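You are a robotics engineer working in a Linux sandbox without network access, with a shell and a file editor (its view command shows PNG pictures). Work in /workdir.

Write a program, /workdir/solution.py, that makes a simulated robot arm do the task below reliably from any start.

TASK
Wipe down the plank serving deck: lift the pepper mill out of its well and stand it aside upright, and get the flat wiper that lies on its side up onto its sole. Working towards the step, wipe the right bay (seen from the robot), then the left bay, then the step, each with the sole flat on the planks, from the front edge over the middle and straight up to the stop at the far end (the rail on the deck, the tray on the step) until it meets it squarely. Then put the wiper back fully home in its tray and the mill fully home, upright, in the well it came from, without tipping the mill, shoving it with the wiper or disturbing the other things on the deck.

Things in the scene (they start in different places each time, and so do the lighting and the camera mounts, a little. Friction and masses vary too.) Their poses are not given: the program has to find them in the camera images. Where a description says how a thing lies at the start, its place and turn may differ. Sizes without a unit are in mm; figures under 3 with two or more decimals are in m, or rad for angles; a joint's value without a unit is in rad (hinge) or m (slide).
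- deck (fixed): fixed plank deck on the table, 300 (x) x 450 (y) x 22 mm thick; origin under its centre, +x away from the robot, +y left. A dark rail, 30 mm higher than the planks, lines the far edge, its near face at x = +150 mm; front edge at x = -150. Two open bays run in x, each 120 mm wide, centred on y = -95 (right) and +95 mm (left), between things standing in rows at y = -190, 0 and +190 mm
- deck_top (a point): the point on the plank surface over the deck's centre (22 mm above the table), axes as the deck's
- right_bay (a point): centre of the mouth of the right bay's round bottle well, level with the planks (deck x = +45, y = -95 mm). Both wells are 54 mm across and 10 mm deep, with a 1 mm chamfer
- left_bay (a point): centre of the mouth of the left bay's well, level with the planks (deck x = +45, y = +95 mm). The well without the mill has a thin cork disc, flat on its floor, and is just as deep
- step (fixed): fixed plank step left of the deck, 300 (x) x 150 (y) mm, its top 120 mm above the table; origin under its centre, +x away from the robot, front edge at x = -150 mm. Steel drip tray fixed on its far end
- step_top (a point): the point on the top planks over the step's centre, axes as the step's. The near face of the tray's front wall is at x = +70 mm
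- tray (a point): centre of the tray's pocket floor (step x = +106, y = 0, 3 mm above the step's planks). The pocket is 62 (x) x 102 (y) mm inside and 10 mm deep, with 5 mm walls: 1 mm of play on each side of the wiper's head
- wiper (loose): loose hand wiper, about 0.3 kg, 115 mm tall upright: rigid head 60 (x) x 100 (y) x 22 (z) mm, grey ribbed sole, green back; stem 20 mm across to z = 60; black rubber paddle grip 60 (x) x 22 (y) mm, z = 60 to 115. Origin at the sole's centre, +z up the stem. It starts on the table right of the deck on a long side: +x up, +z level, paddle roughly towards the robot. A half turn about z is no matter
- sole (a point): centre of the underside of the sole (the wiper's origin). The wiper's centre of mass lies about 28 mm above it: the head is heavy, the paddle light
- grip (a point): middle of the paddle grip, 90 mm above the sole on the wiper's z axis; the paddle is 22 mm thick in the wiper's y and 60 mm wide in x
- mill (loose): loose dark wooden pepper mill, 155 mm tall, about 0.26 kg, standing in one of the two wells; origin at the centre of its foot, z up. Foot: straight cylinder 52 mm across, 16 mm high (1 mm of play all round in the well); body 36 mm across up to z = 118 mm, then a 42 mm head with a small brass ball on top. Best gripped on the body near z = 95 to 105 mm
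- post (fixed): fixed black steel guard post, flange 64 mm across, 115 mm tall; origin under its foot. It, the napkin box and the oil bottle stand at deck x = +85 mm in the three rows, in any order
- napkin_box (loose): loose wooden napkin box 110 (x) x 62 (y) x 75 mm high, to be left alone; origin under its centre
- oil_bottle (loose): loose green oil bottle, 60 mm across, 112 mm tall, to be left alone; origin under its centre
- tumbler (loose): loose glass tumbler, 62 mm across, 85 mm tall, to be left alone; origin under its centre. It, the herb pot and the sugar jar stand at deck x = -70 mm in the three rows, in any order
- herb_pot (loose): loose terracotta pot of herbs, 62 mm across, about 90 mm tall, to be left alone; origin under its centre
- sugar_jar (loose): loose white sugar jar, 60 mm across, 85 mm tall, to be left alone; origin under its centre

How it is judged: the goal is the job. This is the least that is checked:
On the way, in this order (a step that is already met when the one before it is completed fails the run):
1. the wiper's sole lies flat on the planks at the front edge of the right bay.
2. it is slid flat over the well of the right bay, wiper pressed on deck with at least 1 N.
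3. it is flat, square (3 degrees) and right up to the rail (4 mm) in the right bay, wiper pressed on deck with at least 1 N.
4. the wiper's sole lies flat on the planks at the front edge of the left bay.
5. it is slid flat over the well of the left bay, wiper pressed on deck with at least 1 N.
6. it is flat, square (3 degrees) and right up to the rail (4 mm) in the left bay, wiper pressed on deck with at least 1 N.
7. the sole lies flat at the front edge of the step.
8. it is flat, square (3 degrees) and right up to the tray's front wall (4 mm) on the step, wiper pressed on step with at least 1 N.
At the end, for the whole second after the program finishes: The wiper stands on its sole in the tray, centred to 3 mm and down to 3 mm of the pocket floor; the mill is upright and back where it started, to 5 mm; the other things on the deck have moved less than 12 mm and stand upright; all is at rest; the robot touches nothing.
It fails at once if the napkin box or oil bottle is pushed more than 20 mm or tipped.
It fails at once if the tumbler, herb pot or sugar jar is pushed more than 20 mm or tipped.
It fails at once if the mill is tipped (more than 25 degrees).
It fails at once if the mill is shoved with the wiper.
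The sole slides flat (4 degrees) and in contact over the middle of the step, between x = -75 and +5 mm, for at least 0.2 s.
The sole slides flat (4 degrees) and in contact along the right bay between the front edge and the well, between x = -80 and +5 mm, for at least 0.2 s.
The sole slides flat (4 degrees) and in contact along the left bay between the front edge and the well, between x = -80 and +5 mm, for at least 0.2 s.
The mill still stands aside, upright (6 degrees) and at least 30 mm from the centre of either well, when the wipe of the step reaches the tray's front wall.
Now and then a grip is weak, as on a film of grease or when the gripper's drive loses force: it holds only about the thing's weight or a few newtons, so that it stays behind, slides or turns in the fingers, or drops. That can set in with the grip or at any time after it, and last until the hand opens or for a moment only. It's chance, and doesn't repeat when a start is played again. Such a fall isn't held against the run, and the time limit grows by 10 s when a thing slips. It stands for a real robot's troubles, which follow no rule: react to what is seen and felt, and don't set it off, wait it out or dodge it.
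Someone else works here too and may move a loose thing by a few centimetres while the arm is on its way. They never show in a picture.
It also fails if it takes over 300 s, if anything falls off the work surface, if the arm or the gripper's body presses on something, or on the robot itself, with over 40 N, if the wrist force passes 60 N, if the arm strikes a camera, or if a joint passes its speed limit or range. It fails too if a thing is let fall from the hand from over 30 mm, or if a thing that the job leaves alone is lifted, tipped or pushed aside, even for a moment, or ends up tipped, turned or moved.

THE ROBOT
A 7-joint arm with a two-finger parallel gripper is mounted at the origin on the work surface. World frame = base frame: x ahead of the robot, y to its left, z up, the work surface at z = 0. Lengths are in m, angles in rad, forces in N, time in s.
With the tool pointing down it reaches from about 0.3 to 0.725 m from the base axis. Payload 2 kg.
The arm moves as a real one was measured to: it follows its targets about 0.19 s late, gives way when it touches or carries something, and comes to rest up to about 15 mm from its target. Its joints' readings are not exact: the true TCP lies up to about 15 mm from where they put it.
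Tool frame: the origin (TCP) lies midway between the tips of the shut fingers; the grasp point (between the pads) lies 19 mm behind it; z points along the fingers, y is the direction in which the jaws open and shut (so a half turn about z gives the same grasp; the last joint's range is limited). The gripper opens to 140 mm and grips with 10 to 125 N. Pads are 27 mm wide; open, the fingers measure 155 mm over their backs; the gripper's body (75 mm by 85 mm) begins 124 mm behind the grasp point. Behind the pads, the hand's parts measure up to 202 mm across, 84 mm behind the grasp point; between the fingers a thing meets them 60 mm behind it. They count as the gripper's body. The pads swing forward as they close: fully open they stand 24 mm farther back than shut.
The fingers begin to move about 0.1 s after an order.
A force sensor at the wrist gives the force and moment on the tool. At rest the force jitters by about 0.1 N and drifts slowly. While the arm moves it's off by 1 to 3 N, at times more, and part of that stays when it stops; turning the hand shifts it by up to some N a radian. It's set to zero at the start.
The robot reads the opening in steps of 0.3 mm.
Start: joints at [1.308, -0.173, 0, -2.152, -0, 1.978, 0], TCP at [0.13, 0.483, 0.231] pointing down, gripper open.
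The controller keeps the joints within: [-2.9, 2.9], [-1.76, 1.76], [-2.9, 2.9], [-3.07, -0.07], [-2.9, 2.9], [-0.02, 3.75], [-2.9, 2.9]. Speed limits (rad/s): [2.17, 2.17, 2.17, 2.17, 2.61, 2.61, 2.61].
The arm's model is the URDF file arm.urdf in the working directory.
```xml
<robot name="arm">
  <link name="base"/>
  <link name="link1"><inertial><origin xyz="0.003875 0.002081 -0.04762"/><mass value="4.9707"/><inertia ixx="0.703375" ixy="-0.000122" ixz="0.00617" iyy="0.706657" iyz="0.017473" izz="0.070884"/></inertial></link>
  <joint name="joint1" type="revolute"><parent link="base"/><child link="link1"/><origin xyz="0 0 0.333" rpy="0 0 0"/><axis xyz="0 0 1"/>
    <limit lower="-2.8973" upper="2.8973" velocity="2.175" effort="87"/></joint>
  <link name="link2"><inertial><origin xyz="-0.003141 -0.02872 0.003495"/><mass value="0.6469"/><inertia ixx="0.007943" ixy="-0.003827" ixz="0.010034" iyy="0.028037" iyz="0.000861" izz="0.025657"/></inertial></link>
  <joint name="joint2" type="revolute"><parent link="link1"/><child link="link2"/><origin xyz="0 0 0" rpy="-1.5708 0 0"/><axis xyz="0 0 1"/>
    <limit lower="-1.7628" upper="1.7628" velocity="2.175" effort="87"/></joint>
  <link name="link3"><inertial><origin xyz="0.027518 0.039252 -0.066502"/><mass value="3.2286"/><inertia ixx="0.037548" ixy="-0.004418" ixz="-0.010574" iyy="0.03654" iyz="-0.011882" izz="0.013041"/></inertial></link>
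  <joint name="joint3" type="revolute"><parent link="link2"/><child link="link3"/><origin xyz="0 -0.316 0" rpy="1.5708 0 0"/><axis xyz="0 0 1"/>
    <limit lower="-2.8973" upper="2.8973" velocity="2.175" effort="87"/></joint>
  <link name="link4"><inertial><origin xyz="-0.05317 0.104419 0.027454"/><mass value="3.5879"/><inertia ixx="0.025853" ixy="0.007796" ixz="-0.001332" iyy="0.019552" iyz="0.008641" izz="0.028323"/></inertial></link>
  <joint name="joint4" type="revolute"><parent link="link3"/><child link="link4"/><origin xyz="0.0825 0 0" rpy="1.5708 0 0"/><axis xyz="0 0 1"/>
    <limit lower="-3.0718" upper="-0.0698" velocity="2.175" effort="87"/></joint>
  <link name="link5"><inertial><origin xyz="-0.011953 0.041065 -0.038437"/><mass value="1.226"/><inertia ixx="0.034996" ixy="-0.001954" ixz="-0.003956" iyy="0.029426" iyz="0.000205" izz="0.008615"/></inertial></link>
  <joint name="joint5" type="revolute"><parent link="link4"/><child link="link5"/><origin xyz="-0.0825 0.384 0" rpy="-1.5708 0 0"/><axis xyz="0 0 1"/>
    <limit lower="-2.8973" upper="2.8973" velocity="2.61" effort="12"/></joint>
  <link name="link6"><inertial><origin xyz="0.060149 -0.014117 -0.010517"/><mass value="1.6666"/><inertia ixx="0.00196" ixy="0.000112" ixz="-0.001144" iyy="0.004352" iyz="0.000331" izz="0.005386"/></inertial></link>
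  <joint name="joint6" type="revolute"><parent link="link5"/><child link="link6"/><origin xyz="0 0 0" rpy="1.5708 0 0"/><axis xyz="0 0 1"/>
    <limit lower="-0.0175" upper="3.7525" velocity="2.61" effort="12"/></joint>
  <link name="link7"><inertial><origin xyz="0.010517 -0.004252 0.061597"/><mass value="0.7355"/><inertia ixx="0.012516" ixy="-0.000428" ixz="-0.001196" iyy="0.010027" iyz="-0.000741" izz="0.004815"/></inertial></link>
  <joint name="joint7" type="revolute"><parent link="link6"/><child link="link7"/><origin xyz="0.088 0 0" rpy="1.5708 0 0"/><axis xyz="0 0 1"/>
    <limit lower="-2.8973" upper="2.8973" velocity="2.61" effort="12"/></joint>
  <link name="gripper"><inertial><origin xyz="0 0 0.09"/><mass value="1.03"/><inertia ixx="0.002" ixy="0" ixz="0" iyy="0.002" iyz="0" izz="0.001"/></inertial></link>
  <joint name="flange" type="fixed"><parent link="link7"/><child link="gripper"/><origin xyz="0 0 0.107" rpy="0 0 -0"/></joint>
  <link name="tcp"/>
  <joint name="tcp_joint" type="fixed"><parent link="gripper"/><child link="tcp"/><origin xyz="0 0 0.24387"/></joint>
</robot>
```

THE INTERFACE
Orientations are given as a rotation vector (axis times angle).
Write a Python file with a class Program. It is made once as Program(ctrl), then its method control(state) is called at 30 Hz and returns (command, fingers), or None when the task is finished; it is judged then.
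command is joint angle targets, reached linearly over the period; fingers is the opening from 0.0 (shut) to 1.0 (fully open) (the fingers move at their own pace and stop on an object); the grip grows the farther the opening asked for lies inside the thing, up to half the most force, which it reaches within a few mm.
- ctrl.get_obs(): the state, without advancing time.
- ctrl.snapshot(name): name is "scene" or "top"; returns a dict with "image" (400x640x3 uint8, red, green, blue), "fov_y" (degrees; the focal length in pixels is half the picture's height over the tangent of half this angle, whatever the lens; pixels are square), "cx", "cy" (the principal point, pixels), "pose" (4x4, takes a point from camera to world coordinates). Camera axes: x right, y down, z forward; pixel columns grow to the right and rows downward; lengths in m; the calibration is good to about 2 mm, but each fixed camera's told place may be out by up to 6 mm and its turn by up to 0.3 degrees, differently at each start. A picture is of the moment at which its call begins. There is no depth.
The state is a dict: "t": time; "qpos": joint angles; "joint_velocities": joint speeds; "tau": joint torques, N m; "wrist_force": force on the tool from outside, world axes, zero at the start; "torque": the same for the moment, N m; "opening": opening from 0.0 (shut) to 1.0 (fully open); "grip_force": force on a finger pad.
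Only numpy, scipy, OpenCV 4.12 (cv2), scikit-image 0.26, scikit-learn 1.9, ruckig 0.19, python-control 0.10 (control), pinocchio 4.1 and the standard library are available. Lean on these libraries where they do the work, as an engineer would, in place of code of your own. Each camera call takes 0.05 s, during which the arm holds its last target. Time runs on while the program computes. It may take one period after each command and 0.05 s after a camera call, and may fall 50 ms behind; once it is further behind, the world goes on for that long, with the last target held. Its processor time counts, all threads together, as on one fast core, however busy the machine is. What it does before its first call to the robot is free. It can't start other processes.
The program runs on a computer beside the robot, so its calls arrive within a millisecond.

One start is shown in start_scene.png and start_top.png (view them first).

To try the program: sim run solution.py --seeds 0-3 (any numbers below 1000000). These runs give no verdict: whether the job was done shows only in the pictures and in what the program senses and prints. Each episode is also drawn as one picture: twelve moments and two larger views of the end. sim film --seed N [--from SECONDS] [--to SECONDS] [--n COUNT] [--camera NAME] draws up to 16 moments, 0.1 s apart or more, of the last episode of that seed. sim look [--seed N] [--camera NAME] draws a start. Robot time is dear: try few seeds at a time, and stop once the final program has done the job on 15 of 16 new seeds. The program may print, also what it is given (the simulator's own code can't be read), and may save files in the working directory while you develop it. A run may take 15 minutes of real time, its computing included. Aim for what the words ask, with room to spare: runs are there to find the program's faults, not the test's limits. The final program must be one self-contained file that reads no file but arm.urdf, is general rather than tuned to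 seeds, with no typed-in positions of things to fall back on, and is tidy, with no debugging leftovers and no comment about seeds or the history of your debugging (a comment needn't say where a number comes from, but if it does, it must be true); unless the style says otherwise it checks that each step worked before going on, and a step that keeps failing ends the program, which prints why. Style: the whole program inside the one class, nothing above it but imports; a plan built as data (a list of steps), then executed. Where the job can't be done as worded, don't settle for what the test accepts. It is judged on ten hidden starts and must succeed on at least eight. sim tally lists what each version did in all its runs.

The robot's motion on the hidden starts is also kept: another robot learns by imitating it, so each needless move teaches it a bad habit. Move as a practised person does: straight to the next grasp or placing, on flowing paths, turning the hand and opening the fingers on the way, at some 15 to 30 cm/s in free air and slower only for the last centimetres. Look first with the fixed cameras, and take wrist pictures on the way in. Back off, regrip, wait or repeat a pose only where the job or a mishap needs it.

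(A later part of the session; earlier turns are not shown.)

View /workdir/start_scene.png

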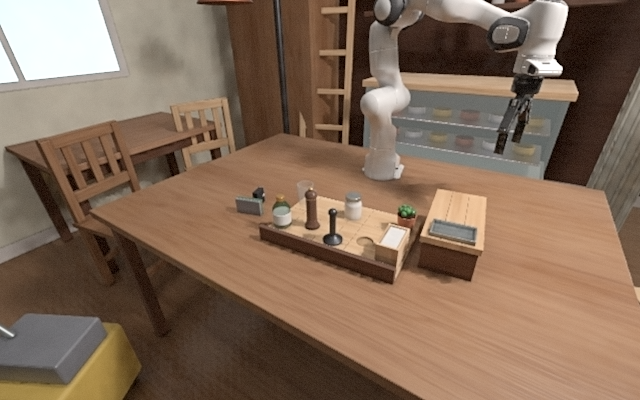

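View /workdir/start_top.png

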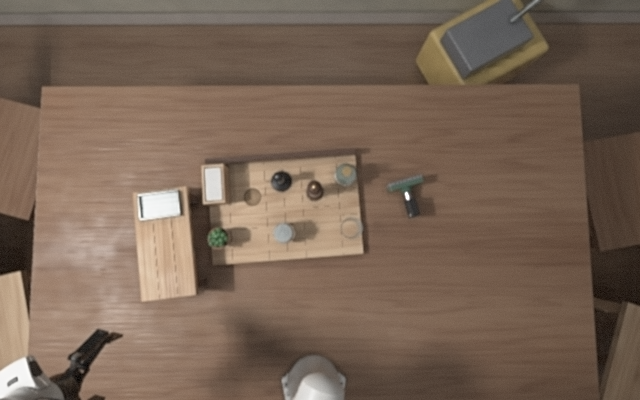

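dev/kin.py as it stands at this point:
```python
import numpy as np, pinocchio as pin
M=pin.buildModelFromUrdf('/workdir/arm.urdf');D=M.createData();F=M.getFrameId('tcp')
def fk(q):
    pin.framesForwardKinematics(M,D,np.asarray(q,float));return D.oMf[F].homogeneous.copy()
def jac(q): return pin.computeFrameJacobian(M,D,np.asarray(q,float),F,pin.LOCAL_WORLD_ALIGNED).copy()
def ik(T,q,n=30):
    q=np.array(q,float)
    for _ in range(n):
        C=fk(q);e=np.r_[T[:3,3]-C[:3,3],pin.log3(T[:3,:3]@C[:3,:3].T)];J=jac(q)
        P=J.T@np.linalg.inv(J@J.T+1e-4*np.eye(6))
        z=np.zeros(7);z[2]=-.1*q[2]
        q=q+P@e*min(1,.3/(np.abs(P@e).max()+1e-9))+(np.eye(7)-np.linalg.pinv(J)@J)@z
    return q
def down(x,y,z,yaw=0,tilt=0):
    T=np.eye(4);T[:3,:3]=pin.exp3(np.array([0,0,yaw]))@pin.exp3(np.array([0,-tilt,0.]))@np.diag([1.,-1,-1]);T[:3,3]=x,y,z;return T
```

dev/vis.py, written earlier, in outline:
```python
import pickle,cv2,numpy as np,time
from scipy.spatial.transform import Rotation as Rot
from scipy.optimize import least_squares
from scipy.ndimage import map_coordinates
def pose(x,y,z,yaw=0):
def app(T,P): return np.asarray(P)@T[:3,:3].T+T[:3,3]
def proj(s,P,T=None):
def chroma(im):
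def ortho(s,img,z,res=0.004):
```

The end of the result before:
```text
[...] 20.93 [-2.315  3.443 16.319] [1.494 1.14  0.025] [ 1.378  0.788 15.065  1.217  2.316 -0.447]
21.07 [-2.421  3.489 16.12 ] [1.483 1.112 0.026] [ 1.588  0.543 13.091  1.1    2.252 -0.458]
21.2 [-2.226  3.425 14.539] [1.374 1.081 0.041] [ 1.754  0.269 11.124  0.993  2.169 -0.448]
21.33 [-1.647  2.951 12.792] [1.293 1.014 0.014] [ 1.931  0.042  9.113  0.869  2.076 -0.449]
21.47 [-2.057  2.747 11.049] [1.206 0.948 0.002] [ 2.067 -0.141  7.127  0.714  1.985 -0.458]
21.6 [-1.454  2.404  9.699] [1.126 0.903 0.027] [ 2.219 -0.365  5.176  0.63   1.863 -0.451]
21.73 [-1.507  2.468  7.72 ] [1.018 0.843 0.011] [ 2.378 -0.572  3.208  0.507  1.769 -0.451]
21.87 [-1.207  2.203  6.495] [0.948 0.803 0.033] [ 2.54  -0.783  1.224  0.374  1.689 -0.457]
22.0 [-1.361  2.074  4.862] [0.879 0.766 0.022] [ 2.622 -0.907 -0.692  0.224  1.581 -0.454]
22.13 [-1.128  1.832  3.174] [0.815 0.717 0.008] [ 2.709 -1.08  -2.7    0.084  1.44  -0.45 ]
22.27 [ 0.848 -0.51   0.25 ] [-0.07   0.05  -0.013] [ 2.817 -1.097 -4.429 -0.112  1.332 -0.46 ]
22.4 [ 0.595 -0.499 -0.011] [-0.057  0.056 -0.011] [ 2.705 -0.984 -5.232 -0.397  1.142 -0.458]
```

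```bash
cd /workdir/dev; cat > cov.py <<'E'
import pickle,numpy as np,pinocchio as pin
from kin import *; from vis import *
np.set_printoptions(precision=2,suppress=True,linewidth=200)
d=pickle.load(open('data/s3.pkl','rb'));q0=d['st']['qpos']
sig=np.r_[[.0035]*3,[.003]*3,[.0035]*3,[.003]*3,[.005]*7,[1]*6]
def cam(x,n):
    k=0 if n=='top' else 6;T=d[n]['pose'].copy();T[:3,3]+=x[k:k+3];T[:3,:3]=pin.exp3(x[k+3:k+6])@T[:3,:3];return T
deck=lambda x:pose(.5+x[19],x[20],0,x[21]);step=lambda x:pose(.45+x[22],.33+x[23],0,x[24])
def fixed(x):
    return np.concatenate([proj(d[n],app(f(x),[[a*.15,b*w,h] for a in(-1,1) for b in(-1,1)]),cam(x,n)).ravel() for n in('top','scene') for f,w,h in((deck,.225,.022),(step,.075,.12))])/.25
def tips(q,n): return lambda x:proj(d[n],app(fk(q+x[12:19]),[[0,.07,-.024],[0,-.07,-.024]]),cam(x,n)).ravel()/.35
def disc(q): return lambda x:proj(d['top'],app(fk(q+x[12:19]),[0,0,-.43]),cam(x,'top'))/.25
def Jn(f):return np.array([(f(e*1e-6)-f(e*0))/1e-6 for e in np.eye(25)]).T
qa=ik(down(.4,.3,.24),q0);qm=ik(down(.545,-.095,.2),q0);qg=ik(down(.545,-.095,.1),q0);qt=ik(down(.556,.33,.2),q0);qw=ik(down(.45,-.35,.03),q0)
tcp=lambda q,x:fk(q+x[12:19])[:3,3]
outs={'mill':lambda x:tcp(qg,x)-app(deck(x),[.045,-.095,0]),'tray':lambda x:tcp(qt,x)-app(step(x),[.106,0,0]),'rot':lambda x:pin.log3(step(x)[:3,:3].T@fk(qt+x[12:19])[:3,:3]@fk(qt)[:3,:3].T)*57.3/1000}
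touch=lambda x:outs['mill'](x)[1:2]/.001
for name,obs in {'none':[],'start':[tips(q0,'top'),tips(q0,'scene')],'scene':[tips(q,'scene') for q in(q0,qa,qm)],'start+scene':[tips(q0,'top')]+[tips(q,'scene') for q in(q0,qa,qm)],'disc+scene':[disc(qm)]+[tips(q,'scene') for q in(q0,qa,qm)],'start+scene+disc':[tips(q0,'top'),disc(qm)]+[tips(q,'scene') for q in(q0,qa,qm)],'start+scene+touch':[tips(q0,'top'),touch]+[tips(q,'scene') for q in(q0,qa,qm)]}.items():
    H=np.diag(sig**-2.)
    for f in [fixed]+obs:J=Jn(f);H+=J.T@J
    C=np.linalg.inv(H);print(name,{k:np.sqrt(np.diag(Jn(f)@C@Jn(f).T))*1000 for k,f in outs.items()})
print()
for a in (30,45,55):
  for (x,y,yaw) in ((.35,-.22,8),(.35,-.34,-10),(.49,-.33,-10),(.43,-.48,20),(.49,-.45,20),(.35,-.22,22)):
    q=ik(down(x,y,.2),q0,60);q=ik(down(x,y,.03,np.radians(yaw),np.radians(a)),q,80);e=np.abs(fk(q)-down(x,y,.03,np.radians(yaw),np.radians(a))).max()
    T=down(x,y,.09,np.radians(yaw),np.radians(a-90));q2=ik(T,ik(down(x,y,.09),q,60),80)
    print(a,x,y,yaw,q,round(e,3),q2,round(np.abs(fk(q2)-T).max(),3))
E
python cov.py
```

```text
none {'mill': array([4.66, 5.17, 3.49]), 'tray': array([4.57, 5.36, 4.03]), 'rot': array([0.36, 0.45, 0.52])}
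start {'mill': array([3.22, 2.83, 1.12]), 'tray': array([1.6 , 2.23, 1.35]), 'rot': array([0.24, 0.24, 0.29])}
scene {'mill': array([2.15, 1.37, 1.05]), 'tray': array([1.84, 1.04, 1.29]), 'rot': array([0.2 , 0.19, 0.32])}
start+scene {'mill': array([1.83, 1.2 , 0.81]), 'tray': array([0.95, 1.  , 0.99]), 'rot': array([0.19, 0.17, 0.26])}
disc+scene {'mill': array([1.69, 1.07, 0.99]), 'tray': array([1.64, 0.87, 1.23]), 'rot': array([0.17, 0.16, 0.29])}
start+scene+disc {'mill': array([1.57, 1.01, 0.8 ]), 'tray': array([0.9 , 0.84, 0.99]), 'rot': array([0.17, 0.15, 0.25])}
start+scene+touch {'mill': array([1.65, 0.77, 0.77]), 'tray': array([0.93, 0.79, 0.94]), 'rot': array([0.19, 0.17, 0.26])}

30 0.35 -0.22 8 [-0.59 -0.22 -0.09 -2.89  1.32  2.77 -2.05] 0.0 [-0.25  0.74  0.   -1.5  -0.36  1.25 -0.32] 0.0
30 0.35 -0.34 -10 [-0.78 -0.04 -0.03 -2.7   1.4   2.83 -1.97] 0.0 [-0.52  1.12  0.   -0.81 -0.37  0.95 -0.4 ] 0.0
30 0.49 -0.33 -10 [-0.56  0.18  0.   -2.43  1.36  2.95 -1.7 ] 0.0 [-0.38  1.44 -0.17 -0.24 -0.17  0.68 -0.43] 0.093
30 0.43 -0.48 20 [ 1.95 -2.71 -0.02 -1.98 -2.44  0.89 -1.02] 0.0 [ 2.6  -1.87 -0.44 -0.5  -3.64  0.73 -1.17] 0.017
30 0.49 -0.45 20 [ 2.07 -2.71 -0.01 -1.97 -2.48  0.95 -0.95] 0.0 [ 2.68 -1.89 -0.39 -0.54 -3.6   0.66 -1.1 ] 0.049
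30 0.35 -0.22 22 [-0.76 -0.16 -0.03 -2.82  1.09  2.6  -2.15] 0.0 [-0.16  0.63  0.01 -1.7  -0.47  1.37 -0.39] 0.0
45 0.35 -0.22 8 [ 0.27 -0.43 -1.23 -2.91  1.52  2.84 -2.61] 0.0 [-0.3   0.45  0.   -1.82 -0.31  1.54 -0.33] 0.0
45 0.35 -0.34 -10 [ 0.54 -1.08 -1.58 -2.79  1.16  3.55 -2.37] 0.0 [ 2.21 -1.74 -1.11 -0.68  0.93  5.53 -3.33] 0.075
45 0.49 -0.33 -10 [-0.68  0.18 -0.   -2.47  2.12  2.73 -2.54] 0.0 [-0.43  1.35 -0.12 -0.25 -0.14  0.86 -0.39] 0.037
45 0.43 -0.48 20 [ 1.84 -2.82 -0.01 -1.96 -2.19  1.05 -1.06] 0.0 [ 2.65 -2.06 -0.04 -0.95 -3.99  0.72 -1.37] 0.0
45 0.49 -0.45 20 [ 1.96 -2.84 -0.01 -1.98 -2.24  1.12 -1.  ] 0.0 [ 2.59 -1.79 -0.44 -0.54 -3.36  0.76 -1.04] 0.013
45 0.35 -0.22 22 [-0.79 -0.05 -0.23 -2.79  1.32  2.35 -2.58] 0.0 [-0.22  0.37  0.01 -1.96 -0.42  1.63 -0.43] 0.0
55 0.35 -0.22 8 [ 0.36 -0.73 -1.59 -2.92  1.37  2.92 -2.8 ] 0.0 [-0.35  0.27  0.   -2.02 -0.27  1.73 -0.36] 0.0
55 0.35 -0.34 -10 [ 0.37 -1.5  -1.69 -2.79  1.16  3.68 -2.75] 0.0 [ 2.17 -1.65 -1.44 -0.75  1.39  5.37 -3.21] 0.02
55 0.49 -0.33 -10 [-0.78  0.21 -0.01 -2.55  2.29  2.47 -2.79] 0.0 [-0.48  1.02 -0.   -0.77 -0.19  1.21 -0.32] 0.0
55 0.43 -0.48 20 [ 1.78 -2.88 -0.01 -1.91 -2.04  1.14 -1.11] 0.0 [ 2.59 -2.16 -0.05 -1.22 -3.86  0.66 -1.4 ] 0.0
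55 0.49 -0.45 20 [ 1.9  -2.91 -0.01 -1.95 -2.09  1.23 -1.06] 0.0 [ 2.66 -1.97 -0.03 -0.89 -3.76  0.74 -1.22] 0.0
55 0.35 -0.22 22 [ 0.45 -0.64 -1.74 -2.82  0.81  2.69 -2.45] 0.0 [-0.28  0.2   0.   -2.12 -0.37  1.81 -0.48] 0.0
```

```bash
cd /workdir/dev; cat > est.py <<'E'
import cv2, numpy as np, pinocchio as pin
from itertools import product
class Est:
    CAM={'top':slice(0,6),'scene':slice(6,12)}
    JOINTS,DECK,STEP,LOOSE=slice(12,19),slice(19,22),slice(22,25),slice(25,28)
    PADW,PADT,PADL,TIP=.0135,.0075,.05,0.
    def __init__(s):
        s.model=pin.buildModelFromUrdf('/workdir/arm.urdf');s.data=s.model.createData();s.tcp=s.model.getFrameId('tcp')
        s.x=np.zeros(28)
        s.cov=np.diag(np.r_[([.0035]*3+[.003]*3)*2,[.005]*7,[.01,.01,.03]*3]**2)
        s.loose=np.eye(4)
    @staticmethod
    def pose(x=0,y=0,z=0,yaw=0,pitch=0,roll=0):
        T=np.eye(4);T[:3,:3]=pin.rpy.rpyToMatrix(float(roll),float(pitch),float(yaw));T[:3,3]=x,y,z;return T
    @staticmethod
    def apply(T,P): return np.asarray(P)@T[:3,:3].T+T[:3,3]
    @staticmethod
    def box(x,y,z): return np.array(list(product(x,y,z)),float)
    @staticmethod
    def lathe(*rings):
        a=np.linspace(0,2*np.pi,16,endpoint=False)
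        return np.vstack([np.c_[r*np.cos(a),r*np.sin(a),np.full(16,z)] for r,z in rings])
    def fk(s,q):
        pin.framesForwardKinematics(s.model,s.data,q);return s.data.oMf[s.tcp].homogeneous.copy()
    def frame(s,name,x,q):
        if name=='hand': return s.fk(q+x[s.JOINTS])
        a,b,c=x[{'deck':s.DECK,'step':s.STEP,'loose':s.LOOSE}[name]]
        if name=='loose':
            T=s.pose(yaw=c)@s.loose;T[:3,3]=s.loose[:3,3]+(a,b,0);return T
        return s.pose(a,b,0,c)
    def camera(s,shot,x):
        d=x[s.CAM[shot['name']]];T=shot['pose'].copy();T[:3,3]+=d[:3];T[:3,:3]=pin.exp3(d[3:])@T[:3,:3];return T
    def project(s,shot,P,x=None):
        T=s.camera(shot,s.x if x is None else x);c=(P-T[:3,3])@T[:3,:3]
        return c[...,:2]/c[...,2:]*shot['f']+(shot['cx'],shot['cy'])
    def prep(s,shot,name,st):
        shot=dict(shot,name=name,q=st['qpos'],opening=st['opening'])
        im=cv2.GaussianBlur(shot['image'].astype(np.float32),(0,0),.6)
        shot['f']=im.shape[0]/2/np.tan(np.radians(shot['fov_y'])/2)
        grey=cv2.cvtColor(im,cv2.COLOR_RGB2GRAY);grey/=grey[150:350:4,150:500:4].mean()
        l=cv2.log(im+4)
        shot.update(light=grey,dark=-grey,cool=3*(l[...,1]-l[...,0]),blue=1.5*(l[...,2]-l[...,0]))
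        return shot
    def fixtures(s,name):
        b=s.box
        out=[('deck',[b((-.15,.15),(-.225,.225),(0,.022))],'light',lambda P:(P[:,2]>.0219)&(P[:,0]<.149)),
             ('step',[b((-.15,.15),(-.075,.075),(.1,.12))],'light',lambda P:P[:,2]>.1199),
             ('step',[b((.07,.142),(-.056,.056),(.12,.133))],'blue',None)]
        if name=='scene': out.append(('deck',[b((.15,.151),(-.225,.225),(.022,.052))],'dark',lambda P:(P[:,2]>.0519)&(abs(P[:,1])<.22)))
        return out
    def fingers(s,opening):
        g=opening*.07;tip=s.TIP-.1*(.9988-np.sqrt(1-(g/.1-.049)**2))
        return [('hand',[s.box((-s.PADW,s.PADW),(k*g,k*(g+s.PADT)),(tip-s.PADL,tip)) for k in(-1,1)],'dark',lambda P:P[:,2]>tip-.03)]
    def outline(s,shot,T,solids,spacing):
        hulls=[];out=[]
        for V in solids:
            uv=s.project(shot,s.apply(T,V)).astype(np.float32)
            i=cv2.convexHull(uv,returnPoints=False).ravel()
            d=np.roll(uv[i],-1,0)-uv[i];L=np.linalg.norm(d,axis=1)+1e-9;n=np.c_[d[:,1],-d[:,0]]/L[:,None]
            hulls.append((n,(n*uv[i]).sum(1)))
            edge=np.r_[0,np.cumsum(L)];at=np.arange(spacing/2,edge[-1],spacing);k=np.searchsorted(edge,at)-1;f=((at-edge[k])/L[k])[:,None]
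            out.append((V[i[k]]*(1-f)+V[np.roll(i,-1)[k]]*f,uv[i[k]]+f*d[k],n[k]))
        keep=[np.all([(uv@hn.T-hc).max(1)>1.5 for j,(hn,hc) in enumerate(hulls) if j!=i]+[np.ones(len(uv),bool)],0) for i,(_,uv,_) in enumerate(out)]
        return [np.vstack([o[c][k] for o,k in zip(out,keep)]) for c in range(3)]
    def visible(s,shot,P,hand):
        eye=s.camera(shot,s.x)[:3,3]
        T=s.fk(shot['q']+s.x[s.JOINTS]);o=[s.data.oMi[i].translation.copy() for i in(2,4,5,7)]
        balls=[np.r_[c,.085] for a,b in zip(o,o[1:]) for c in np.linspace(a,b,6)]
        balls+=[np.r_[s.apply(T,(0,0,-z)),r] for z,r in((.4,.06),(.28,.065),(.22,.05),(.16,.05))]
        deck=s.frame('deck',s.x,None)
        balls+=[np.r_[s.apply(deck,(x,y,z)),.038] for x in(-.07,.085) for y in(-.19,0,.19) for z in(.05,.095)]
        B=np.array(balls);ray=P-eye;L=np.linalg.norm(ray,axis=1,keepdims=True);c=B[:,:3]-eye
        along=ray/L@c.T
        return ~((along<L)&((c*c).sum(1)-along**2<B[:,3]**2)).any(1)
    def refine(s,shots,reach=(4,2.5,1.5)):
        rows=[]
        for shot,parts in shots:
            for name,solids,feat,pick in parts:
                T=s.frame(name,s.x,shot['q'])
                P,uv,n=s.outline(shot,T,solids,4 if name in('deck','step') and len(solids)==1 else 1.5)
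                k=s.visible(shot,s.apply(T,P),name=='hand')&(pick(P) if pick else True)
                P,uv,n=P[k],uv[k],n[k]
                if len(P)<3: continue
                J=np.zeros((len(P),28));u0=s.project(shot,s.apply(T,P))
                for i in np.r_[s.CAM[shot['name']],{'hand':s.JOINTS,'deck':s.DECK,'step':s.STEP,'loose':s.LOOSE}[name]]:
                    x=s.x.copy();x[i]+=1e-5
                    J[:,i]=((s.project(shot,s.apply(s.frame(name,x,shot['q']),P),x)-u0)*n).sum(1)/1e-5
                rows.append((shot[feat],u0,n,J,name,shot,P))
        J=np.vstack([r[3] for r in rows]);dx=np.zeros(28);info=np.linalg.inv(s.cov)
        for w in reach:
            d=np.linspace(-w-.5,w+.5,int(4*w)+3);pred=J@dx;prof=[];k=0
            for img,uv,n,*_ in rows:
                m=(uv[:,None]+n[:,None]*(pred[k:k+len(uv),None]+d)[...,None]).astype(np.float32);k+=len(uv)
                prof.append(cv2.remap(img,m[...,0],m[...,1],cv2.INTER_CUBIC))
            p=np.vstack(prof);g=p[:,:-2]-p[:,2:];i=g.argmax(1);j=np.clip(i,1,g.shape[1]-2);r=np.arange(len(g))
            a,b,c=g[r,j-1],g[r,j],g[r,j+1]
            z=pred+d[j+1]+.25*(a-c)/np.minimum(a-2*b+c,-1e-6)
            ok=(i==j)*np.clip((b-.03)/.06,0,1)
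            for _ in range(4):
                wt=ok/(1+((z-J@dx)/(w/3))**2)/1.0**2
                H=info+J.T@(wt[:,None]*J);dx=np.linalg.solve(H,J.T@(wt*z))
        s.x=s.x+dx;s.cov=np.linalg.inv(H)
        s.dbg=(rows,z,J@dx,ok)
        return np.mean(ok*(abs(z-J@dx)<.8))
def draw(s,shot,c,half=(60,45),k=4):
    rows,z,p,ok=s.dbg;u,v=np.int_(c)
    im=cv2.copyMakeBorder(np.ascontiguousarray(shot['image'][...,::-1]),300,300,300,300,0)
    o=cv2.resize(im[v+300-half[1]:v+300+half[1],u+300-half[0]:u+300+half[0]],None,fx=k,fy=k,interpolation=cv2.INTER_CUBIC);i=0
    for _,uv,n,_,_,sh,_ in rows:
        for a,b in zip(uv,n):
            if sh is shot:
                for val,col in ((p[i],(0,0,255)),)+(((z[i],(0,255,0)),) if ok[i]>.3 else ()):
                    x=(a+b*val-[u-half[0],v-half[1]]+.5)*k-.5;cv2.circle(o,tuple(x.round().astype(int)),1,col,-1)
            i+=1
    return o
E
cat > t2.py <<'E'
from est import *;import vis,pickle,time
np.set_printoptions(precision=2,suppress=True,linewidth=220)
def init(top,scene,st):
    s=Est();a=vis.find_rect(top,(.3,.45),.022);b=vis.find_rect(top,(.3,.15),.12)
    s.x[s.DECK]=a[1:];s.x[s.STEP]=b[1:]
    T=s.prep(top,'top',st);S=s.prep(scene,'scene',st);c=s.cov.copy()
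    x0=s.x.copy();s.refine([(T,s.fixtures('top'))]);s.cov=c;s.x[:12]=0
    t=time.time();r=s.refine([(T,s.fixtures('top')),(S,s.fixtures('scene'))],(6,4,2.5,1.5));s.tm=time.time()-t
    return s,T,S,r
if __name__=='__main__':
  A=[];X=[];R={}
  for i in range(24):
    d=pickle.load(open(f'data/s{i}.pkl','rb'))
    s,T,S,r=init(d['top'],d['scene'],d['st'])
    print(i,round(r,2),s.x[:12]*1000,round(s.tm,3));X.append(s.x[:12]*1000)
    rows,z,p,ok=s.dbg;k=0
    for ri,(_,uv,n,_,name,sh,P) in enumerate(rows):
        e=(z-p)[k:k+len(uv)];o=ok[k:k+len(uv)];k+=len(uv)
        key=np.round(np.arctan2(n[:,1],n[:,0])/np.pi*2-(0 if sh is T else .25)).astype(int)%4
        for kk in set(key):
            m=(key==kk)&(o>.3)
            if m.sum()>2:R.setdefault((sh['name'],ri,name,int(kk)),[]).append(np.median(e[m]))
    if i in(1,6,9):A.append(np.hstack([draw(s,sh,s.project(sh,np.r_[(s.x[19:21]*2+s.x[22:24])/3,.05]),(135,80),3) for sh in(T,S)]))
  print(np.mean(X,0),np.std(X,0))
  for k,v in sorted(R.items()):print(k,len(v),np.mean(v).round(2),np.std(v).round(2))
  cv2.imwrite('/tmp/a.png',np.vstack(A))
E
python t2.py
```

View /tmp/a.png

```text
0 0.8 [ 2.14 -1.41 -1.38 -1.68 -2.16  0.24 -3.63  2.    2.81  0.    0.7  -2.53] 0.007
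1 0.79 [-0.32 -0.2  -2.23 -0.26  0.33 -0.19  0.49  0.2  -3.74  0.87 -4.59  0.25] 0.007
2 0.79 [ 0.51  0.94 -3.3   0.92 -0.04 -0.92 -0.81 -1.62  0.76 -0.18 -1.06  1.63] 0.007
3 0.77 [ 1.19  1.24 -3.91  1.18 -1.27  0.21 -1.93 -1.85  0.46 -0.93 -1.38  0.26] 0.007
4 0.79 [ 1.86 -0.59  0.74  0.13 -1.61  0.6  -2.91  0.73 -1.81 -0.54 -2.69 -1.95] 0.007
5 0.72 [ 1.33 -0.04 -0.16  0.05 -1.21 -0.51 -2.2   0.01 -1.17  0.41 -2.43 -0.29] 0.006
6 0.7 [ 1.37  0.12 -1.47  0.72 -1.72  1.32 -2.13 -0.24 -0.35 -1.73 -0.72 -2.01] 0.006
7 0.76 [ 1.68  0.63 -1.04  0.81 -2.05  0.87 -2.79 -1.05  1.06 -2.61  1.55 -1.12] 0.007
8 0.78 [-0.54 -0.19 -0.35  0.51  0.95 -0.03  0.9   0.2   0.15  0.24 -1.47  0.21] 0.007
9 0.77 [ 1.59  0.58 -2.84  0.55 -1.17 -1.55 -2.46 -0.87  3.22  1.36  0.37  1.31] 0.007
10 0.79 [ 1.21  1.12 -0.96  1.14 -1.   -0.49 -1.89 -1.88  1.19 -0.45 -1.2   0.94] 0.007
11 0.75 [ 2.55 -0.47 -1.4  -0.25 -2.24 -0.45 -3.84  0.71 -0.26  0.14 -1.84 -1.26] 0.007
12 0.78 [ 0.75 -0.31 -0.02  0.3  -0.27 -0.54 -1.1   0.35  2.3   0.94  1.87 -0.01] 0.007
13 0.77 [-0.48 -0.35 -2.14 -0.08  0.91 -1.05  0.75  0.39  0.16  1.55 -0.55  1.09] 0.006
14 0.8 [ 1.41 -0.21 -2.6   0.51 -1.26  0.56 -2.32  0.36  0.62 -1.27 -0.01 -1.61] 0.007
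15 0.78 [ 1.93  1.87  0.29  2.46 -1.72  0.2  -2.88 -3.13  3.69 -2.72  1.28  0.64] 0.007
16 0.78 [ 0.98 -0.54 -0.04  0.22 -0.76 -0.34 -1.56  0.63  1.01  0.11  0.55 -0.47] 0.007
17 0.74 [ 2.84 -1.14 -0.85 -0.55 -2.47 -0.11 -4.3   1.74  1.54  0.15  0.29 -2.42] 0.006
18 0.73 [ 1.05  0.52  0.53  0.84 -0.64 -0.81 -1.6  -1.2   2.52 -0.36  0.88  1.  ] 0.007
19 0.78 [ 0.85  0.75 -3.09  0.88 -0.63 -0.78 -1.22 -1.    1.13  0.52 -0.48  1.03] 0.007
20 0.72 [ 0.35 -0.43  0.2   0.04 -0.01 -0.98 -0.72  0.65 -1.7   0.79 -2.92  0.45] 0.007
21 0.72 [ 0.32 -1.6  -2.9  -1.35  0.09 -1.16 -0.38  2.27 -1.66  1.86 -2.71 -0.29] 0.007
22 0.68 [ 0.26  1.32 -3.46  1.45 -0.43  0.57 -0.47 -2.11 -0.43 -1.47 -1.53  0.56] 0.007
23 0.79 [ 0.44  2.03 -1.58  1.9  -0.21  0.24 -0.69 -3.16  0.22 -0.88 -1.62  1.36] 0.006
[ 1.05  0.15 -1.41  0.43 -0.86 -0.21 -1.65 -0.33  0.49 -0.18 -0.82 -0.13] [0.87 0.94 1.37 0.9  0.94 0.7  1.37 1.45 1.72 1.18 1.57 1.24]
('scene', 3, 'deck', 2) 9 0.01 0.12
('scene', 3, 'deck', 3) 23 0.31 0.13
('scene', 4, 'step', 0) 2 -0.14 0.0
('scene', 4, 'step', 2) 24 -0.03 0.1
('scene', 4, 'step', 3) 22 0.18 0.25
('scene', 5, 'step', 0) 4 -0.46 0.66
('scene', 5, 'step', 1) 9 0.96 0.85
('scene', 5, 'step', 2) 9 -0.46 0.15
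('scene', 5, 'step', 3) 24 -0.45 0.61
('scene', 6, 'deck', 3) 24 -0.11 0.12
('top', 0, 'deck', 0) 24 0.16 0.12
('top', 0, 'deck', 1) 24 0.01 0.04
('top', 0, 'deck', 2) 24 0.18 0.14
('top', 1, 'step', 1) 24 -0.0 0.14
('top', 1, 'step', 2) 24 -0.09 0.07
('top', 1, 'step', 3) 23 -0.21 0.34
('top', 2, 'step', 0) 23 -0.25 0.19
('top', 2, 'step', 1) 24 0.15 0.35
('top', 2, 'step', 2) 24 0.25 0.4
('top', 2, 'step', 3) 16 0.5 0.39
```

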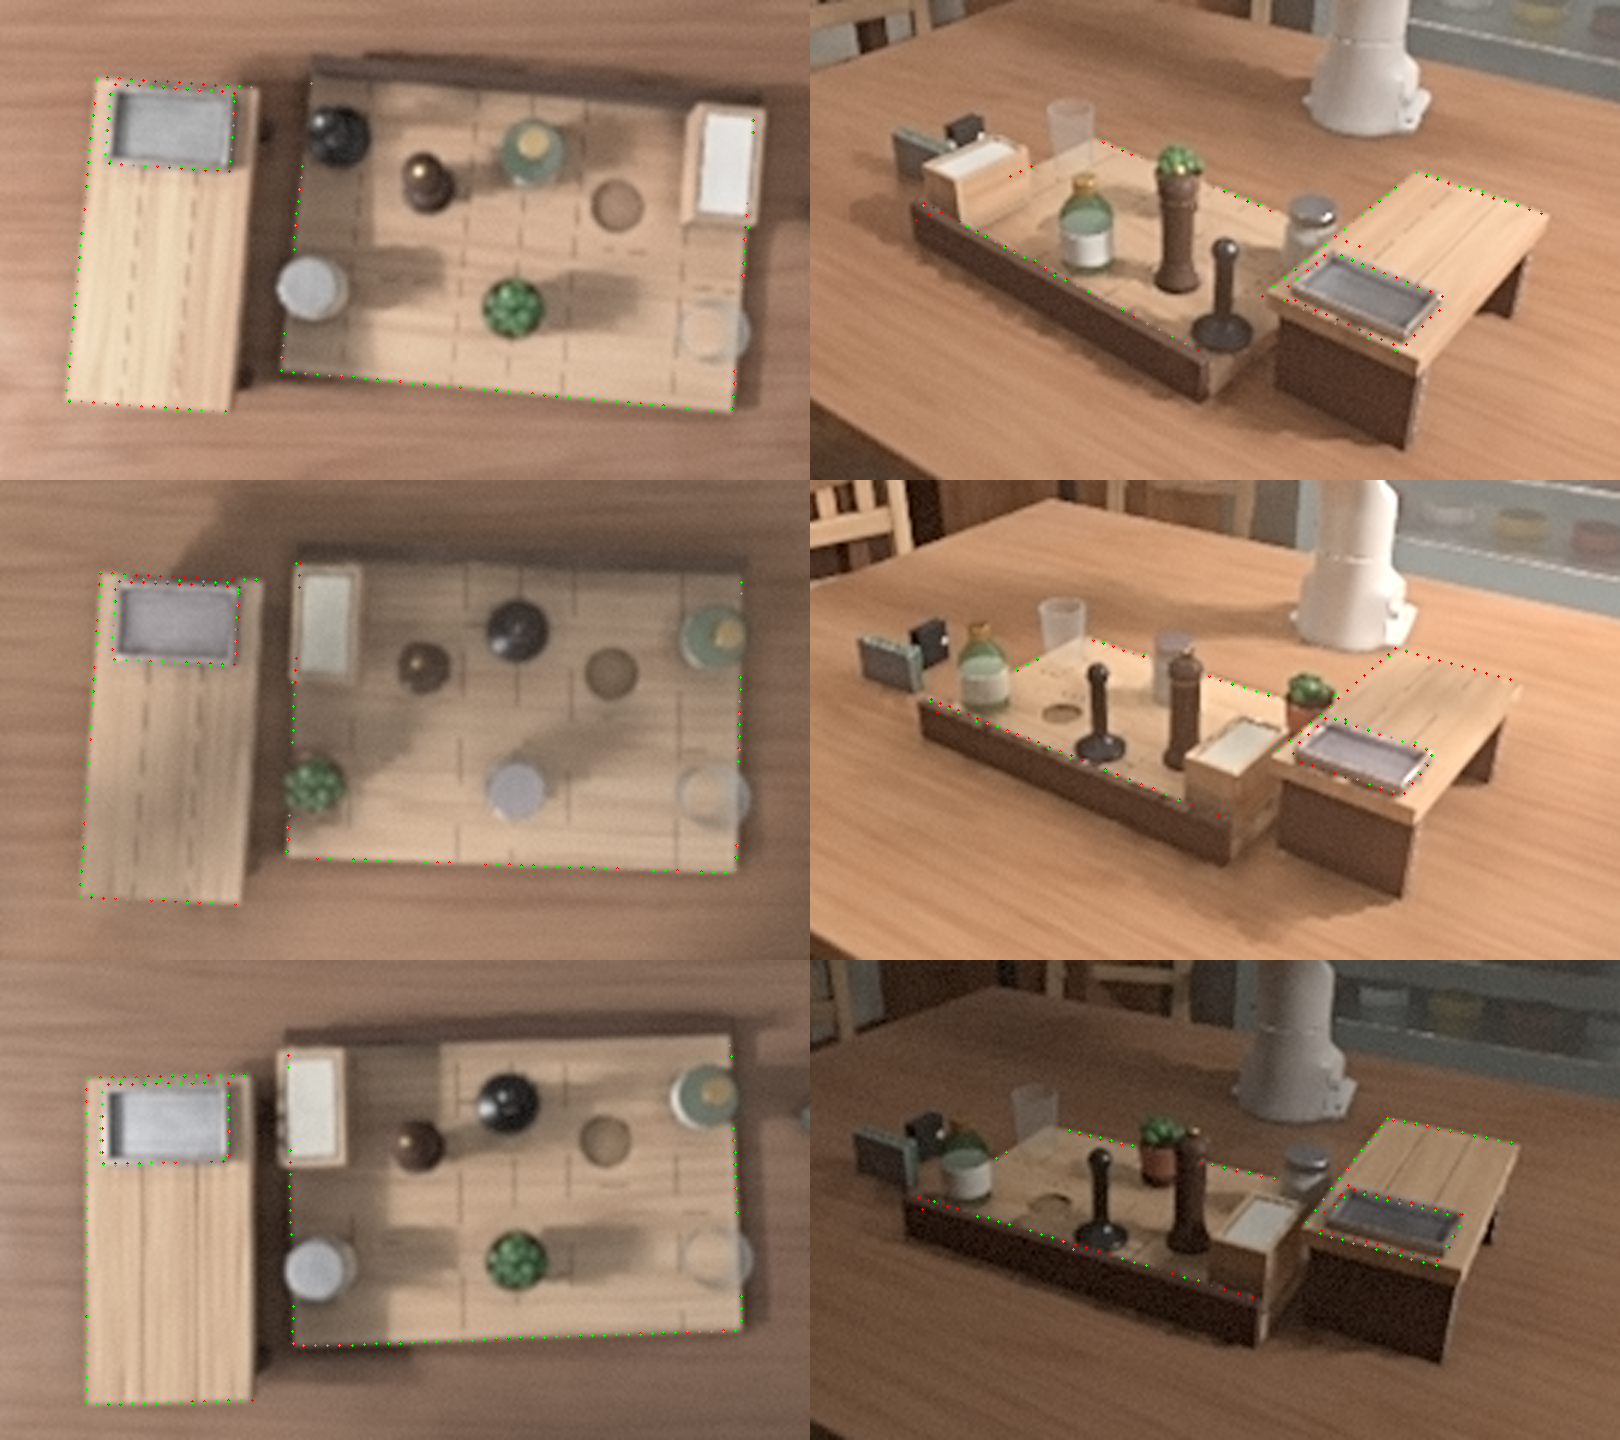

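```bash
cd /workdir/dev; cat > t3.py <<'E'
from t2 import *
A=[]
for i in (0,3,12):
    d=pickle.load(open(f'data/s{i}.pkl','rb'))
    s,T,S,r=init(d['top'],d['scene'],d['st'])
    c=s.apply(s.frame('step',s.x,None),[.106,0,.125]);row=[]
    for sh in (S,T):
        row.append(draw(s,sh,s.project(sh,c),(34,22),8))
        if sh is S:
            im=sh['image'];sh['image']=np.repeat(np.clip(255+sh['blue']*200,0,255).astype(np.uint8)[...,None],3,2);row.append(draw(s,sh,s.project(sh,c),(34,22),8))
    A.append(np.hstack(row))
cv2.imwrite('/tmp/a.png',np.vstack(A))
E
python t3.py
```

View /tmp/a.png

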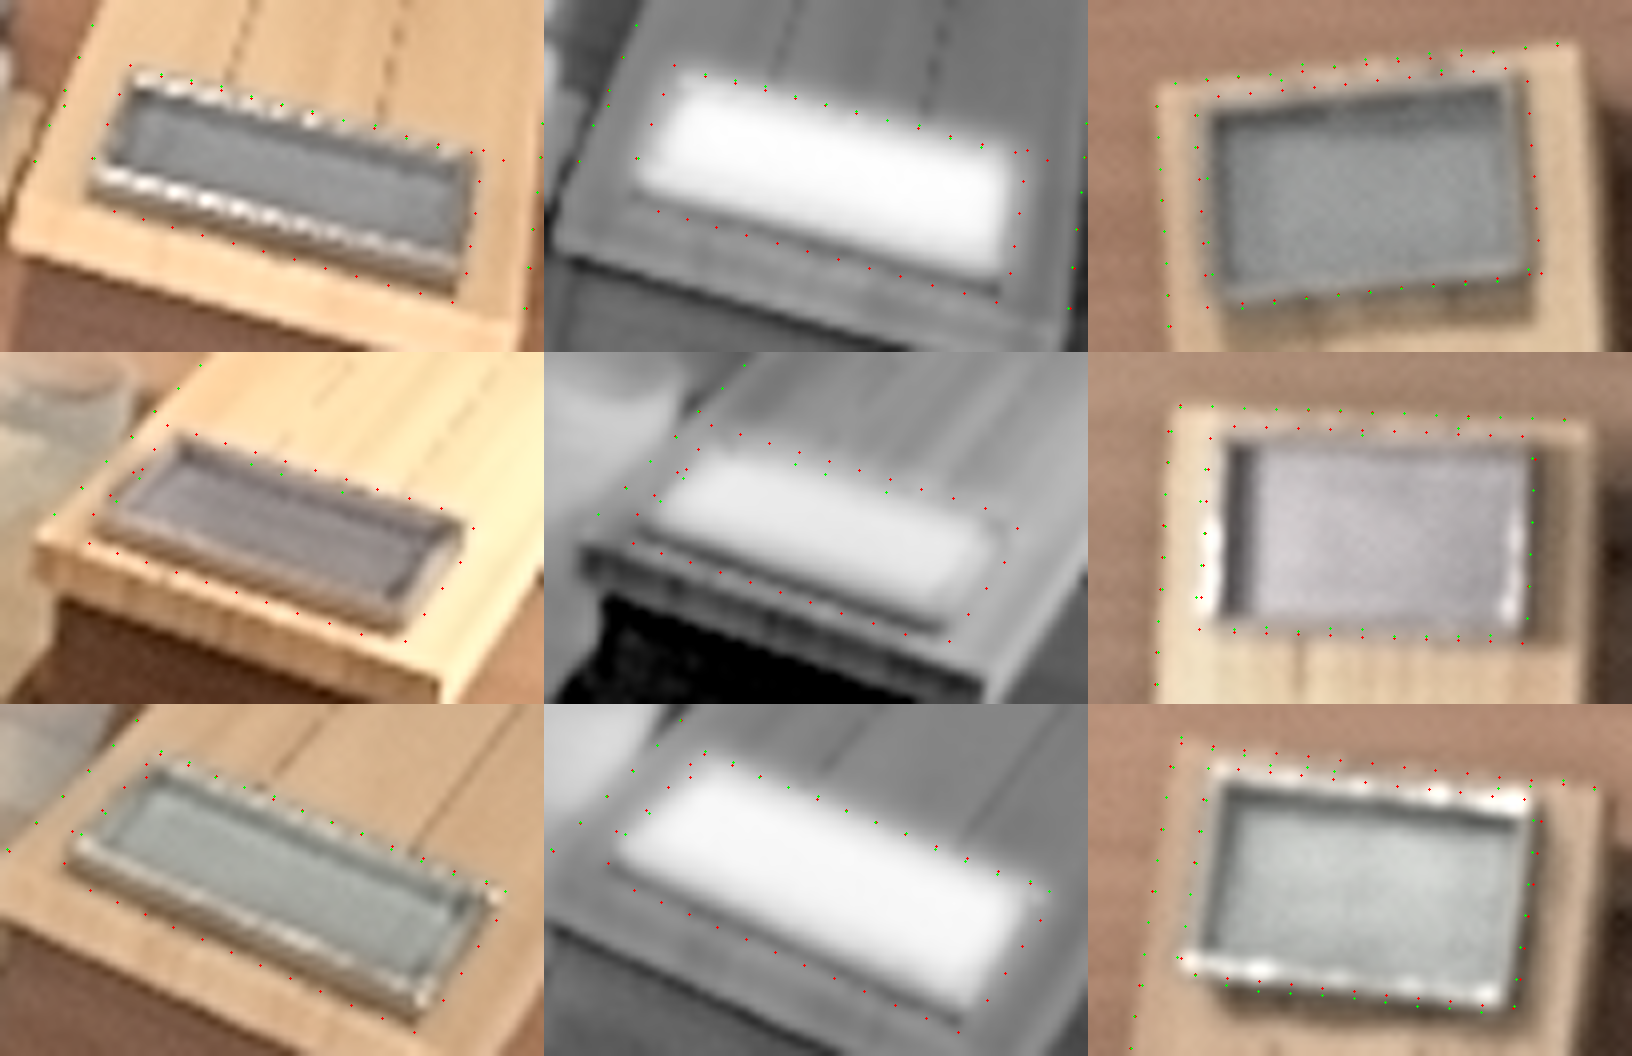

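```bash
cd /workdir/dev; python - <<'E'
import re
t=open('est.py').read()
t=t.replace("""             ('step',[b((-.15,.15),(-.075,.075),(.1,.12))],'light',lambda P:P[:,2]>.1199),
             ('step',[b((.07,.142),(-.056,.056),(.12,.133))],'blue',None)]""","""             ('step',[b((-.15,.15),(-.075,.075),(.12-s.TH,.12))],'light',(lambda P:P[:,2]>.1199) if name=='top' else None)]""")
t=t.replace("PADW,PADT","TH=.02;OFF=0;BIAS=.17\n    PADW,PADT").replace("+(shot['cx'],shot['cy'])","+(shot['cx']+s.OFF,shot['cy']+s.OFF)")
t=t.replace("rows.append((shot[feat],u0,n","rows.append((shot[feat],u0+n*s.BIAS*(1 if feat=='light' else -1),n")
open('est.py','w').write(t)
E
for o in 0 -0.5; do sed -i "s/OFF=[-0-9.]*;/OFF=$o;/" est.py; python t2.py | tail -n +25; done
cat > t4.py <<'E'
from t2 import *
log,pics=pickle.load(open('id0.pkl','rb'))
s,T,S,r=init(pics[0][2],pics[1][2],pics[0][1])
sh=[s.prep(p[2],p[0],p[1]) for p in pics]
use=[0,1,3,5,7,9,11,13,15,17]
r=s.refine([(sh[i],s.fingers(sh[i]['opening'])) for i in use],(5,3,2,1.5));print(r,s.x[:19]*1000)
A=[draw(s,sh[i],s.project(sh[i],s.apply(s.frame('hand',s.x,sh[i]['q']),[0,0,-.04])),(40,36),5) for i in use+[2,4]]
cv2.imwrite('/tmp/a.png',np.vstack([np.hstack(A[k:k+4]) for k in(0,4,8)]))
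for i in range(0,18,2):print((s.frame('hand',s.x,sh[i]['q'])-s.fk(sh[i]['q']))[:3,3]*1000)
print(s.frame('hand',s.x,sh[17]['q'])[:3,3]*1000)
E
python t4.py
```

View /tmp/a.png

```text
[-0.36  0.04 -0.04  0.33  0.03  0.99  0.43 -0.17  0.74 -0.98  0.25 -0.77] [1.12 0.91 1.33 0.88 0.97 0.63 1.73 1.4  1.85 0.87 1.53 1.16]
('scene', 2, 'deck', 2) 11 0.08 0.14
('scene', 2, 'deck', 3) 24 0.2 0.1
('scene', 3, 'step', 0) 24 -0.17 0.12
('scene', 3, 'step', 1) 24 -0.26 0.14
('scene', 3, 'step', 2) 24 -0.25 0.15
('scene', 3, 'step', 3) 23 -0.12 0.12
('scene', 4, 'deck', 3) 24 -0.18 0.08
('top', 0, 'deck', 0) 24 0.08 0.11
('top', 0, 'deck', 1) 24 0.04 0.02
('top', 0, 'deck', 2) 24 0.08 0.12
('top', 1, 'step', 1) 24 -0.19 0.11
('top', 1, 'step', 2) 24 0.0 0.03
('top', 1, 'step', 3) 23 -0.32 0.42
[-0.09  0.66  0.11  0.92 -0.22  1.04  0.15 -1.02  1.56 -1.69  0.85 -0.4 ] [1.1  0.91 1.3  0.87 0.95 0.65 1.7  1.4  1.86 0.93 1.51 1.17]
('scene', 2, 'deck', 2) 11 0.03 0.15
('scene', 2, 'deck', 3) 24 0.19 0.11
('scene', 3, 'step', 0) 24 -0.16 0.11
('scene', 3, 'step', 1) 24 -0.28 0.14
('scene', 3, 'step', 2) 24 -0.3 0.16
('scene', 3, 'step', 3) 23 -0.12 0.11
('scene', 4, 'deck', 3) 24 -0.2 0.1
('top', 0, 'deck', 0) 24 0.09 0.11
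('top', 0, 'deck', 1) 24 0.05 0.03
('top', 0, 'deck', 2) 24 0.08 0.12
('top', 1, 'step', 1) 24 -0.19 0.11
('top', 1, 'step', 2) 24 -0.01 0.02
('top', 1, 'step', 3) 23 -0.33 0.41
0.81752676 [-1.55 -0.71 -0.73 -0.8   0.37  1.01  5.14  0.17 -1.71 -4.24 -3.29 -0.21  3.6   3.3   2.73 -6.21  1.87 -3.86 -3.75]
[-4.62 -3.3  -4.9 ]
[-5.86 -0.93 -4.98]
[-5.85  0.9  -4.94]
[-5.21  2.98 -5.07]
[-3.66  4.75 -5.07]
[-3.68  3.89 -4.51]
[-1.55  6.25 -4.97]
[-0.61  6.57 -4.53]
[-0.93  6.94 -4.33]
[ 298.96 -390.04   34.73]
```

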